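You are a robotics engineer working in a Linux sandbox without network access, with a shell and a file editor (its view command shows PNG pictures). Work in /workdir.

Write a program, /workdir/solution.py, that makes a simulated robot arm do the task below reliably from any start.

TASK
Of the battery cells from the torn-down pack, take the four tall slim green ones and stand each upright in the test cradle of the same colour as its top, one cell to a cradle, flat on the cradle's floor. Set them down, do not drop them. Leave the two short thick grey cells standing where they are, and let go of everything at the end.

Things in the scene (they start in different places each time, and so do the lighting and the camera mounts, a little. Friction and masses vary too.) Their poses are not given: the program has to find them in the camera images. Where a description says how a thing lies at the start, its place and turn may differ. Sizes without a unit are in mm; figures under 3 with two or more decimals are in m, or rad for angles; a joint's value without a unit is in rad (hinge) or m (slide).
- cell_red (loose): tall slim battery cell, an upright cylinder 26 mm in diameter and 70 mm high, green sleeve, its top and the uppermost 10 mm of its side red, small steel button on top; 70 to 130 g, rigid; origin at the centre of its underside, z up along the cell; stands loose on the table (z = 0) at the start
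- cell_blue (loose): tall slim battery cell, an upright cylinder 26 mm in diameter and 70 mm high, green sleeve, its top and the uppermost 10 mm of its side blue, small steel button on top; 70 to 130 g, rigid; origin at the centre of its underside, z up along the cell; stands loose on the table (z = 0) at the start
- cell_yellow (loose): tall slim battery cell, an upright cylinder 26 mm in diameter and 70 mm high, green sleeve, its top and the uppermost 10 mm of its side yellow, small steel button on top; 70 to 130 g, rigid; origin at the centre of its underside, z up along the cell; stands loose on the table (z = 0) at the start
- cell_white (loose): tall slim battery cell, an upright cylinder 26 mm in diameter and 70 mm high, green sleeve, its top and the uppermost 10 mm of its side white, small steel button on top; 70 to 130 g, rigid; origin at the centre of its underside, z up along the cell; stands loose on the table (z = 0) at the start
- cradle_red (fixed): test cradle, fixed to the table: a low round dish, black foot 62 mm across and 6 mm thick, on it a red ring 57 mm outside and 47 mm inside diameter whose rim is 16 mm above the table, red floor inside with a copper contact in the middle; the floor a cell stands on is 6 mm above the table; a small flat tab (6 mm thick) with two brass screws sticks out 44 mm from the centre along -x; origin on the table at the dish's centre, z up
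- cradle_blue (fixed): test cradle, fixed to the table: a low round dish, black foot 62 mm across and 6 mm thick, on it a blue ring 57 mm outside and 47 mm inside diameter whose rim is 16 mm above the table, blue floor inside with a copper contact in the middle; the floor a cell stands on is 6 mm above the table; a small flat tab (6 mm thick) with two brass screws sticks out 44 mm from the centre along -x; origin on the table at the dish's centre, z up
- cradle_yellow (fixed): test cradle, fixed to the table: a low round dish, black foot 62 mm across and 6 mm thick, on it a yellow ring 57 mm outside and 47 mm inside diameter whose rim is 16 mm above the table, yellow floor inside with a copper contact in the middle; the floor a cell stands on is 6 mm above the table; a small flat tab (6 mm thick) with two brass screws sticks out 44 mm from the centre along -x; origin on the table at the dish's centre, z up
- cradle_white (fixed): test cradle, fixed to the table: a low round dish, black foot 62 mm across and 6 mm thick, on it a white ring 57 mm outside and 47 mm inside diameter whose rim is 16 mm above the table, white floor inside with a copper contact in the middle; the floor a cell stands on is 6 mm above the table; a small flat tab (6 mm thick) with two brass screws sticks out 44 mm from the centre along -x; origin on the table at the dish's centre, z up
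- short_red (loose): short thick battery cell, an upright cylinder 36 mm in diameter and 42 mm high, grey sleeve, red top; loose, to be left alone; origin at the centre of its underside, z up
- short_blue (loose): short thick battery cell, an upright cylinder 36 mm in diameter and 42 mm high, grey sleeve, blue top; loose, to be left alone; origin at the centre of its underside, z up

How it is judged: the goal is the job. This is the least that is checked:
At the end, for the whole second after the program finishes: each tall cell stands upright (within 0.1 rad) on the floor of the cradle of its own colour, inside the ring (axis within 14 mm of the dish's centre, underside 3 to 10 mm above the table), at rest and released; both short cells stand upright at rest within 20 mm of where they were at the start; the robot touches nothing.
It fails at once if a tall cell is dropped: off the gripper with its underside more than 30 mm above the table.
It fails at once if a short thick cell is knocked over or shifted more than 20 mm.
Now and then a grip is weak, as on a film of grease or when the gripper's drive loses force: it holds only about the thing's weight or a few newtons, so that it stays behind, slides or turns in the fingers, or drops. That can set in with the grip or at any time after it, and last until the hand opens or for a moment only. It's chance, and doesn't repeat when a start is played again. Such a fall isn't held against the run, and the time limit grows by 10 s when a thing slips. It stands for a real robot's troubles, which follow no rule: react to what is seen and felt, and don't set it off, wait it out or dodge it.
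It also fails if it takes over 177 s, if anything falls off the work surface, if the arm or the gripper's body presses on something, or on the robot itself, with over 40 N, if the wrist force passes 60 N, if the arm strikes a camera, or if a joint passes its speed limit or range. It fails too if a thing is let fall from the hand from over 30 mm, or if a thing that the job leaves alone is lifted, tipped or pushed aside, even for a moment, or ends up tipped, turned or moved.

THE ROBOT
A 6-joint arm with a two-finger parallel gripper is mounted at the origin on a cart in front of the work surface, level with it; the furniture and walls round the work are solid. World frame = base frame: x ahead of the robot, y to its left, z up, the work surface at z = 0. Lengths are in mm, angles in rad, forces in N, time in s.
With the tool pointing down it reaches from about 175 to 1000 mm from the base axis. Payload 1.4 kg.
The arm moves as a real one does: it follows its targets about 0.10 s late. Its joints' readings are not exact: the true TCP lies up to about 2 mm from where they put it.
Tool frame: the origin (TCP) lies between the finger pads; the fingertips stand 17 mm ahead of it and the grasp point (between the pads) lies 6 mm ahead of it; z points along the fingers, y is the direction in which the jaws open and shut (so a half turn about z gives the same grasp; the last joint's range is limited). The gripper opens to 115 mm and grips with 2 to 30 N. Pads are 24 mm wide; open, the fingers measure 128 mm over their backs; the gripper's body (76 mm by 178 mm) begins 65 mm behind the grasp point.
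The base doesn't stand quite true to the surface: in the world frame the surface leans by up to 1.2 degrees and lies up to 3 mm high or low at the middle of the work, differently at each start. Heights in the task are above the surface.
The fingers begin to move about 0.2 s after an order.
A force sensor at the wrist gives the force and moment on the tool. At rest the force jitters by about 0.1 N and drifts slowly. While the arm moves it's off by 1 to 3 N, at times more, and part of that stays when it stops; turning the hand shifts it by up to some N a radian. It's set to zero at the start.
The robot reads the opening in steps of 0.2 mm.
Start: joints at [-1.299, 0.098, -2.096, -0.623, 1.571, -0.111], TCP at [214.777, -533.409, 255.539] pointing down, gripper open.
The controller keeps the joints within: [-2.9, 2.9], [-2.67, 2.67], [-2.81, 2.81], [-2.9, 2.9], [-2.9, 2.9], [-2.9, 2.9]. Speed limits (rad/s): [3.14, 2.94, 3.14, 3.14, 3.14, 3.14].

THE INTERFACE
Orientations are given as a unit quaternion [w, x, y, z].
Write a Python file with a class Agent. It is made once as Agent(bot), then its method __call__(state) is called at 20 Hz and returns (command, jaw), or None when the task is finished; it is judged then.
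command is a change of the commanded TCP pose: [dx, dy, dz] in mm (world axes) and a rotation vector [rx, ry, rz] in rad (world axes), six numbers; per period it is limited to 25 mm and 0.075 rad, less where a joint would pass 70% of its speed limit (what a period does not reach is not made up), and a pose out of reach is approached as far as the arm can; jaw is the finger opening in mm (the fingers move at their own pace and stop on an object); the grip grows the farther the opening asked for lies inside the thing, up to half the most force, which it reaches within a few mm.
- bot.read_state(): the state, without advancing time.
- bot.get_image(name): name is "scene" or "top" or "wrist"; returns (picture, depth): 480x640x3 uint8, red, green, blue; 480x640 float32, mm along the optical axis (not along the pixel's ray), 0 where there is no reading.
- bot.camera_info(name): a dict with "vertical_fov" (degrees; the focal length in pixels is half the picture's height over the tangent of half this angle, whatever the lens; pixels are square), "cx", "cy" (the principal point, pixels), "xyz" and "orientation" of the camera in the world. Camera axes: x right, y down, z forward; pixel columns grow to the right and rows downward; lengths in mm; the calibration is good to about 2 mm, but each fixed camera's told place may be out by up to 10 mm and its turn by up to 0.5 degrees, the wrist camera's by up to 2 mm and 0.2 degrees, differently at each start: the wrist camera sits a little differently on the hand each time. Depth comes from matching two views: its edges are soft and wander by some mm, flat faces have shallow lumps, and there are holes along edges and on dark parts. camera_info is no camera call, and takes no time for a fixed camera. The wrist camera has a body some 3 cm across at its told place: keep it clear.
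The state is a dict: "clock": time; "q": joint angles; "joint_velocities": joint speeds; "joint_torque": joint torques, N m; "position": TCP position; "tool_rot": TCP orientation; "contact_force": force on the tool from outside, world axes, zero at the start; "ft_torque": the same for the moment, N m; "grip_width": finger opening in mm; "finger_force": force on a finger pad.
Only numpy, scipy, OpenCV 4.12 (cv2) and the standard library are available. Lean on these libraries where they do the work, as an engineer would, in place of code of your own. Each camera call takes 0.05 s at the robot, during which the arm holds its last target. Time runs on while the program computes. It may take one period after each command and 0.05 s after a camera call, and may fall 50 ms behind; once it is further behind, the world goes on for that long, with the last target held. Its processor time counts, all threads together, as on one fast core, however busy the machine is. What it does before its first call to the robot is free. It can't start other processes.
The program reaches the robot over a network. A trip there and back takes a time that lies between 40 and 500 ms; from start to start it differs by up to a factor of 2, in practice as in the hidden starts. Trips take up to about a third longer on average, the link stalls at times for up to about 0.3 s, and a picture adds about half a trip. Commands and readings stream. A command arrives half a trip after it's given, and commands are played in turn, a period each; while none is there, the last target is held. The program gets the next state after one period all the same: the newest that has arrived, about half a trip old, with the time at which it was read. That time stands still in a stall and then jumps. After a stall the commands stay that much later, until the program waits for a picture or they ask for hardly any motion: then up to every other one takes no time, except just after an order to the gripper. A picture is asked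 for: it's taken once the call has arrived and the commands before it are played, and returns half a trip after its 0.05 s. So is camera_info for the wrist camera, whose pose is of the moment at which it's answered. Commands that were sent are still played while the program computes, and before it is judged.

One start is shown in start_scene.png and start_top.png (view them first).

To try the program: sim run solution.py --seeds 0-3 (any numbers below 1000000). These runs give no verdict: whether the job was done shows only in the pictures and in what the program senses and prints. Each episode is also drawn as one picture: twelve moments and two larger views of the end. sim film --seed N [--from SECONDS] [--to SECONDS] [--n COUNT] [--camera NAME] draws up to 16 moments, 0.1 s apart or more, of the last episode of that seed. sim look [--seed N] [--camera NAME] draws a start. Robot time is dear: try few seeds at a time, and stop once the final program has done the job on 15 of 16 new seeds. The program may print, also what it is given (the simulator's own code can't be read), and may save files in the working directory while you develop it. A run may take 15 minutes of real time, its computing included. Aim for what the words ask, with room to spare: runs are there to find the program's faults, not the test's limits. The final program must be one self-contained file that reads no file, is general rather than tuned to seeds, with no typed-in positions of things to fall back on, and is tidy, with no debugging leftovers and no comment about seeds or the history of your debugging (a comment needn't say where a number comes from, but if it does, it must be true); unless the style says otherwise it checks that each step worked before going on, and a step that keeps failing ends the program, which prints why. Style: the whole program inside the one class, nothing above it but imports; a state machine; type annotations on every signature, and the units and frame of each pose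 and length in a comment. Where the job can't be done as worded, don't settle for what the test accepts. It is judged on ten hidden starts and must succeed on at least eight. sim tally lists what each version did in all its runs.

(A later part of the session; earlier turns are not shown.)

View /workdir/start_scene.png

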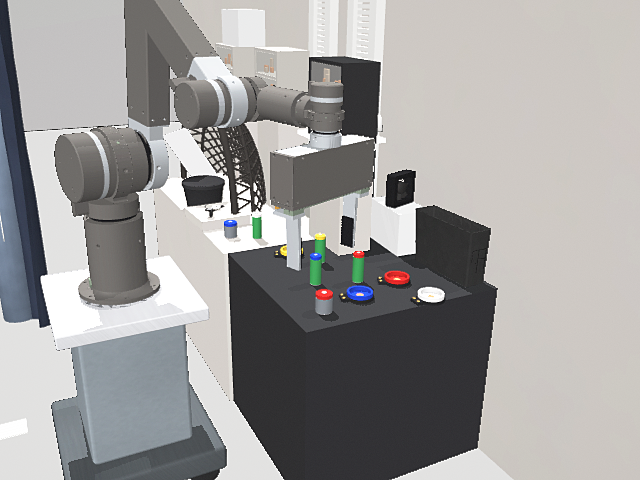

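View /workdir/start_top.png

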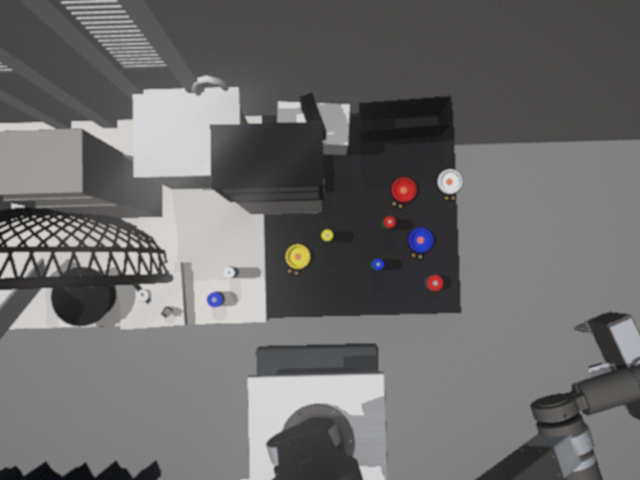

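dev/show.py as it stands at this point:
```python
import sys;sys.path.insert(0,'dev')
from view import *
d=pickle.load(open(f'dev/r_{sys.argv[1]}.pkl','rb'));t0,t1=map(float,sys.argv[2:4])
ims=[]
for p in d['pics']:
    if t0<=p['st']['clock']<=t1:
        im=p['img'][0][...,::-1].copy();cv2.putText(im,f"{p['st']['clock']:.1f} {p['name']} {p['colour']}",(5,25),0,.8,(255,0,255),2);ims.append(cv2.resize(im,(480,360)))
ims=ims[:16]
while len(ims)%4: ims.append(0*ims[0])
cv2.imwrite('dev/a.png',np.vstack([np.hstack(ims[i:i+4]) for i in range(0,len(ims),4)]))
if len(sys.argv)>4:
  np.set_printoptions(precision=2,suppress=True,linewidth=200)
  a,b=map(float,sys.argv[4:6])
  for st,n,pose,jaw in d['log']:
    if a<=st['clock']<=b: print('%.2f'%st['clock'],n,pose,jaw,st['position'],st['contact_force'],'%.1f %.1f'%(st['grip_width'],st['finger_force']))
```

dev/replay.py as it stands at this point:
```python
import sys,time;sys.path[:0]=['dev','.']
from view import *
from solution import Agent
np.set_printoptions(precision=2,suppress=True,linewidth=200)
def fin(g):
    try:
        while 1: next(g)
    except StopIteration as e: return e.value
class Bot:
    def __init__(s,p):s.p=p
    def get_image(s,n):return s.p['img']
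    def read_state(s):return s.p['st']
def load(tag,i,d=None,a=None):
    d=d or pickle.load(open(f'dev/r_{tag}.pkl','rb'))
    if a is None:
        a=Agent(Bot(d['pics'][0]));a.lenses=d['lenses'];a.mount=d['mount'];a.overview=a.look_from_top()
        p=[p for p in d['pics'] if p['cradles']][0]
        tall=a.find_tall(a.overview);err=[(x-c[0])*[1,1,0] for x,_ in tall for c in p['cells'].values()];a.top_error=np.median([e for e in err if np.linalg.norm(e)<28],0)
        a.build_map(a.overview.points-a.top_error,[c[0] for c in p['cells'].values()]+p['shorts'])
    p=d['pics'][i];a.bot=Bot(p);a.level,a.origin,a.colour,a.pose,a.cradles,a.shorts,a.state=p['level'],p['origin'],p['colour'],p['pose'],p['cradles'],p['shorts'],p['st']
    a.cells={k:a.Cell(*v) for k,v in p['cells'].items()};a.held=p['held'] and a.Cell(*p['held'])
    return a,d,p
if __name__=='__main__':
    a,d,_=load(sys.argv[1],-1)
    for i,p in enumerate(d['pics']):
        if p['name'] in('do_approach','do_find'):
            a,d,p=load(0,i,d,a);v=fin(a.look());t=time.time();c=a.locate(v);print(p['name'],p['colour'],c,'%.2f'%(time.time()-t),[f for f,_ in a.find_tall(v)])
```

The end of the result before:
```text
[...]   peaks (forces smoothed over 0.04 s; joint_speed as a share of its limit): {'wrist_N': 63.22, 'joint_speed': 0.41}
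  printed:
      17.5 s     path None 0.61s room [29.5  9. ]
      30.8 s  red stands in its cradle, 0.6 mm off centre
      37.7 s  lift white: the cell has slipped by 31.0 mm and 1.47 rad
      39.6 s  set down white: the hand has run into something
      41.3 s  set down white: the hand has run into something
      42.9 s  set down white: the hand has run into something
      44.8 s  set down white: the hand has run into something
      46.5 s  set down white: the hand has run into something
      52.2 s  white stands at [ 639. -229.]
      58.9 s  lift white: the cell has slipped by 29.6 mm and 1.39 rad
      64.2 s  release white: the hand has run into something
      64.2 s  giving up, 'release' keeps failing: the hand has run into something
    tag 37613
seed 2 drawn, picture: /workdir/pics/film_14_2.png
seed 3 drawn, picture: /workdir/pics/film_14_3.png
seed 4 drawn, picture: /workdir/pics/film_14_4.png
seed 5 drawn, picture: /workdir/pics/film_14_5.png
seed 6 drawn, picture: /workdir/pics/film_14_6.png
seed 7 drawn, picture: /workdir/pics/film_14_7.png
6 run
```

```bash
cd /workdir; python3 dev/show.py 37613 32 64 38 40.5; python3 - <<'E'
import sys;sys.path[:0]=['dev','.']
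from replay import *
a,d,_=load('37613',0)
for i,p in enumerate(d['pics']):
    if p['held'] is not None and p['colour']=='white':
        a,d,p=load(0,i,d,a);v=fin(a.look());h=a.measure_held(v);print(p['st']['clock'],p['name'],p['pose'],a.held,h,a.lean(h))
E
```

View /workdir/dev/a.png

```text
38.42 do_set_down [ 637.82 -227.42   74.93   -0.14    0.15] 18.0 [ 637.38 -229.34   76.1 ] [-2.4   1.18 -1.06] 25.6 15.0
38.48 do_set_down [ 637.82 -227.42   74.89   -0.14    0.15] 18.0 [ 637.43 -229.33   76.15] [-2.29  1.06 -1.4 ] 25.6 15.0
38.52 do_set_down [ 637.82 -227.42   74.67   -0.14    0.15] 18.0 [ 637.39 -229.37   76.13] [-2.27  1.17 -1.25] 25.6 15.0
38.58 do_set_down [ 637.82 -227.42   74.12   -0.14    0.15] 18.0 [ 637.39 -229.34   76.1 ] [-2.38  1.25 -1.34] 25.6 15.0
38.62 do_set_down [ 637.82 -227.42   73.13   -0.14    0.15] 18.0 [ 637.39 -229.34   76.11] [-2.38  1.29 -1.29] 25.6 15.0
38.67 do_set_down [ 637.82 -227.42   71.64   -0.14    0.15] 18.0 [ 637.38 -229.31   76.09] [-2.26  1.57 -1.44] 25.6 15.0
38.72 do_set_down [ 637.82 -227.42   69.7    -0.14    0.15] 18.0 [ 637.41 -229.31   76.13] [-2.41  1.28 -1.33] 25.6 15.0
38.77 do_set_down [ 637.82 -227.42   67.43   -0.14    0.15] 18.0 [ 637.39 -229.35   76.1 ] [-2.22  1.44 -1.09] 25.6 15.0
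38.82 do_set_down [ 637.82 -227.42   64.99   -0.14    0.15] 18.0 [ 637.4  -229.35   76.08] [-2.3   1.26 -1.13] 25.6 15.0
38.85 do_set_down [ 637.82 -227.42   62.51   -0.14    0.15] 18.0 [ 637.35 -229.31   75.9 ] [-2.52  1.21 -1.13] 25.6 15.0
38.92 do_set_down [ 637.82 -227.42   60.02   -0.14    0.15] 18.0 [ 637.23 -229.22   75.14] [-2.25  1.55 -1.36] 25.6 15.0
38.98 do_set_down [ 637.82 -227.42   57.53   -0.14    0.15] 18.0 [ 637.23 -229.27   74.24] [-2.36  1.26 -0.97] 25.6 15.0
39.02 do_set_down [ 637.82 -227.42   55.05   -0.14    0.15] 18.0 [ 637.18 -229.27   72.79] [-2.02  1.4  -0.75] 25.6 15.0
39.08 do_set_down [ 637.82 -227.42   52.56   -0.14    0.15] 18.0 [ 637.14 -229.23   70.76] [-2.2   1.43 -0.81] 25.6 15.0
39.12 do_set_down [ 637.82 -227.42   50.08   -0.14    0.15] 18.0 [ 637.13 -229.22   68.32] [-2.25  1.82 -0.75] 25.6 15.0
39.17 do_set_down [ 637.82 -227.42   47.59   -0.14    0.15] 18.0 [ 637.13 -229.24   66.11] [-2.23  1.65 -0.59] 25.6 15.0
39.22 do_set_down [ 637.82 -227.42   45.11   -0.14    0.15] 18.0 [ 637.17 -229.22   63.4 ] [-2.56  1.13 -0.65] 25.6 15.0
39.27 do_set_down [ 637.82 -227.42   42.62   -0.14    0.15] 18.0 [ 637.13 -229.22   60.68] [-2.6   1.56 -1.22] 25.6 15.0
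39.30 do_set_down [ 637.82 -227.42   40.14   -0.14    0.15] 18.0 [ 637.11 -229.23   58.95] [-2.63  1.53 -1.2 ] 25.6 15.0
39.37 do_set_down [ 637.82 -227.42   37.65   -0.14    0.15] 18.0 [ 637.18 -229.23   55.65] [-2.61  1.68 -0.3 ] 25.6 15.0
39.41 do_set_down [ 637.82 -227.42   35.17   -0.14    0.15] 18.0 [ 637.24 -229.28   53.71] [-2.16  1.24 -0.86] 25.6 15.0
39.48 do_set_down [ 637.82 -227.42   42.11   -0.14    0.15] 18.0 [ 637.55 -229.36   50.91] [-7.79  3.61 19.71] 25.6 15.0
39.52 do_set_down [ 637.82 -227.42   49.05   -0.14    0.15] 18.0 [ 639.35 -230.19   50.86] [-4.91  1.94 14.71] 25.6 15.0
39.58 do_set_down [ 637.82 -227.42   55.99   -0.14    0.15] 18.0 [ 641.04 -231.     50.72] [-6.5   2.15 21.65] 25.6 15.0
39.62 do_recover [ 637.82 -227.42   55.99   -0.14    0.15] 18.0 [ 642.64 -231.71   50.47] [-6.7   2.49 25.47] 25.6 15.0
39.67 do_recover [ 637.82 -227.42   55.99   -0.14    0.15] 18.0 [ 643.81 -232.27   49.7 ] [-6.45  2.9  27.75] 25.6 15.0
39.73 do_recover [ 637.82 -227.42   55.99   -0.14    0.15] 18.0 [ 644.36 -232.48   48.08] [-5.99  2.88 26.87] 25.6 15.0
39.77 do_recover [ 637.82 -227.42   55.99   -0.14    0.15] 18.0 [ 644.15 -232.38   47.  ] [-1.5   0.37 21.54] 25.6 15.0
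39.81 do_recover [ 637.82 -227.42   55.99   -0.14    0.15] 18.0 [ 643.2  -231.96   47.06] [-0.19 -0.48  9.44] 25.6 15.0
39.87 do_recover [ 637.82 -227.42   55.99   -0.14    0.15] 18.0 [ 639.36 -230.19   48.08] [-3.18  1.26 -2.76] 25.6 15.0
39.92 do_set_down [ 637.82 -227.42   55.99   -0.14    0.15] 18.0 [ 637.45 -229.25   53.16] [-2.99  1.42 -0.93] 25.6 15.0
40.38 do_set_down [ 637.82 -227.42   55.99   -0.14    0.15] 18.0 [ 637.17 -229.01   56.39] [-2.57  1.19 -1.11] 25.6 15.0
40.42 do_set_down [ 637.82 -227.42   55.94   -0.14    0.15] 18.0 [ 637.24 -228.99   56.45] [-2.54  1.33 -0.98] 25.6 15.0
40.49 do_set_down [ 637.82 -227.42   55.73   -0.14    0.15] 18.0 [ 637.29 -229.01   56.48] [-2.43  1.44 -1.06] 25.6 15.0
36.1583 do_grip [ 637.82 -227.42   49.79   -0.14    0.15] Cell(foot=array([-6.58, -0.  , 49.51]), axis=array([ 0.15,  0.  , -0.99])) Cell(foot=array([-6.79,  0.  , 50.95]), axis=array([ 0.17,  0.  , -0.99])) 0.16773641896796979
37.6667 do_lift [ 637.82 -227.42   74.93   -0.14    0.15] Cell(foot=array([-6.79,  0.  , 50.95]), axis=array([ 0.17,  0.  , -0.99])) Cell(foot=array([59.17,  0.  ,  9.39]), axis=array([-0.96,  0.  , -0.26])) -1.304738200458276
38.3167 do_recover [ 637.82 -227.42   74.93   -0.14    0.15] Cell(foot=array([59.17,  0.  ,  9.39]), axis=array([-0.96,  0.  , -0.26])) Cell(foot=array([59.37,  0.  ,  9.85]), axis=array([-0.96,  0.  , -0.27])) -1.2992126012388816
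40.2667 do_recover [ 637.82 -227.42   55.99   -0.14    0.15] Cell(foot=array([59.37,  0.  ,  9.85]), axis=array([-0.96,  0.  , -0.27])) Cell(foot=array([59.71,  0.  ,  6.31]), axis=array([-0.96,  0.  , -0.27])) -1.2946942596935742
41.9417 do_recover [ 637.82 -227.42   52.25   -0.14    0.15] Cell(foot=array([59.71,  0.  ,  6.31]), axis=array([-0.96,  0.  , -0.27])) Cell(foot=array([57.64,  0.  , 11.71]), axis=array([-0.93,  0.  , -0.38])) -1.1839255394737933
43.675 do_recover [ 637.82 -227.42   51.47   -0.14    0.15] Cell(foot=array([57.64,  0.  , 11.71]), axis=array([-0.93,  0.  , -0.38])) Cell(foot=array([56.77,  0.  ,  7.77]), axis=array([-0.91,  0.  , -0.41])) -1.1446226185908157
45.4667 do_recover [ 637.82 -227.42   45.38   -0.14    0.15] Cell(foot=array([56.77,  0.  ,  7.77]), axis=array([-0.91,  0.  , -0.41])) Cell(foot=array([55.  ,  0.  ,  6.66]), axis=array([-0.87,  0.  , -0.49])) -1.0540462035941207
47.1833 do_recover [ 637.82 -227.42   39.6    -0.14    0.15] Cell(foot=array([55.  ,  0.  ,  6.66]), axis=array([-0.87,  0.  , -0.49])) Cell(foot=array([39.73,  0.  , 17.34]), axis=array([-0.62,  0.  , -0.79])) -0.6644884008576147
57.425 do_grip [ 637.94 -230.13   49.64    0.06    0.15] Cell(foot=array([-6.58, -0.  , 49.51]), axis=array([ 0.15,  0.  , -0.99])) Cell(foot=array([-6.34,  0.  , 49.38]), axis=array([ 0.17,  0.  , -0.99])) 0.17301081750720979
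58.925 do_lift [ 637.94 -230.13   74.93    0.06    0.15] Cell(foot=array([-6.34,  0.  , 49.38]), axis=array([ 0.17,  0.  , -0.99])) Cell(foot=array([58.41,  0.  , 12.84]), axis=array([-0.94,  0.  , -0.35])) -1.2151528684911408
59.5833 do_recover [ 637.94 -230.13   74.93    0.06    0.15] Cell(foot=array([58.41,  0.  , 12.84]), axis=array([-0.94,  0.  , -0.35])) Cell(foot=array([58.78,  0.  ,  8.04]), axis=array([-0.96,  0.  , -0.27])) -1.299605627017224
```

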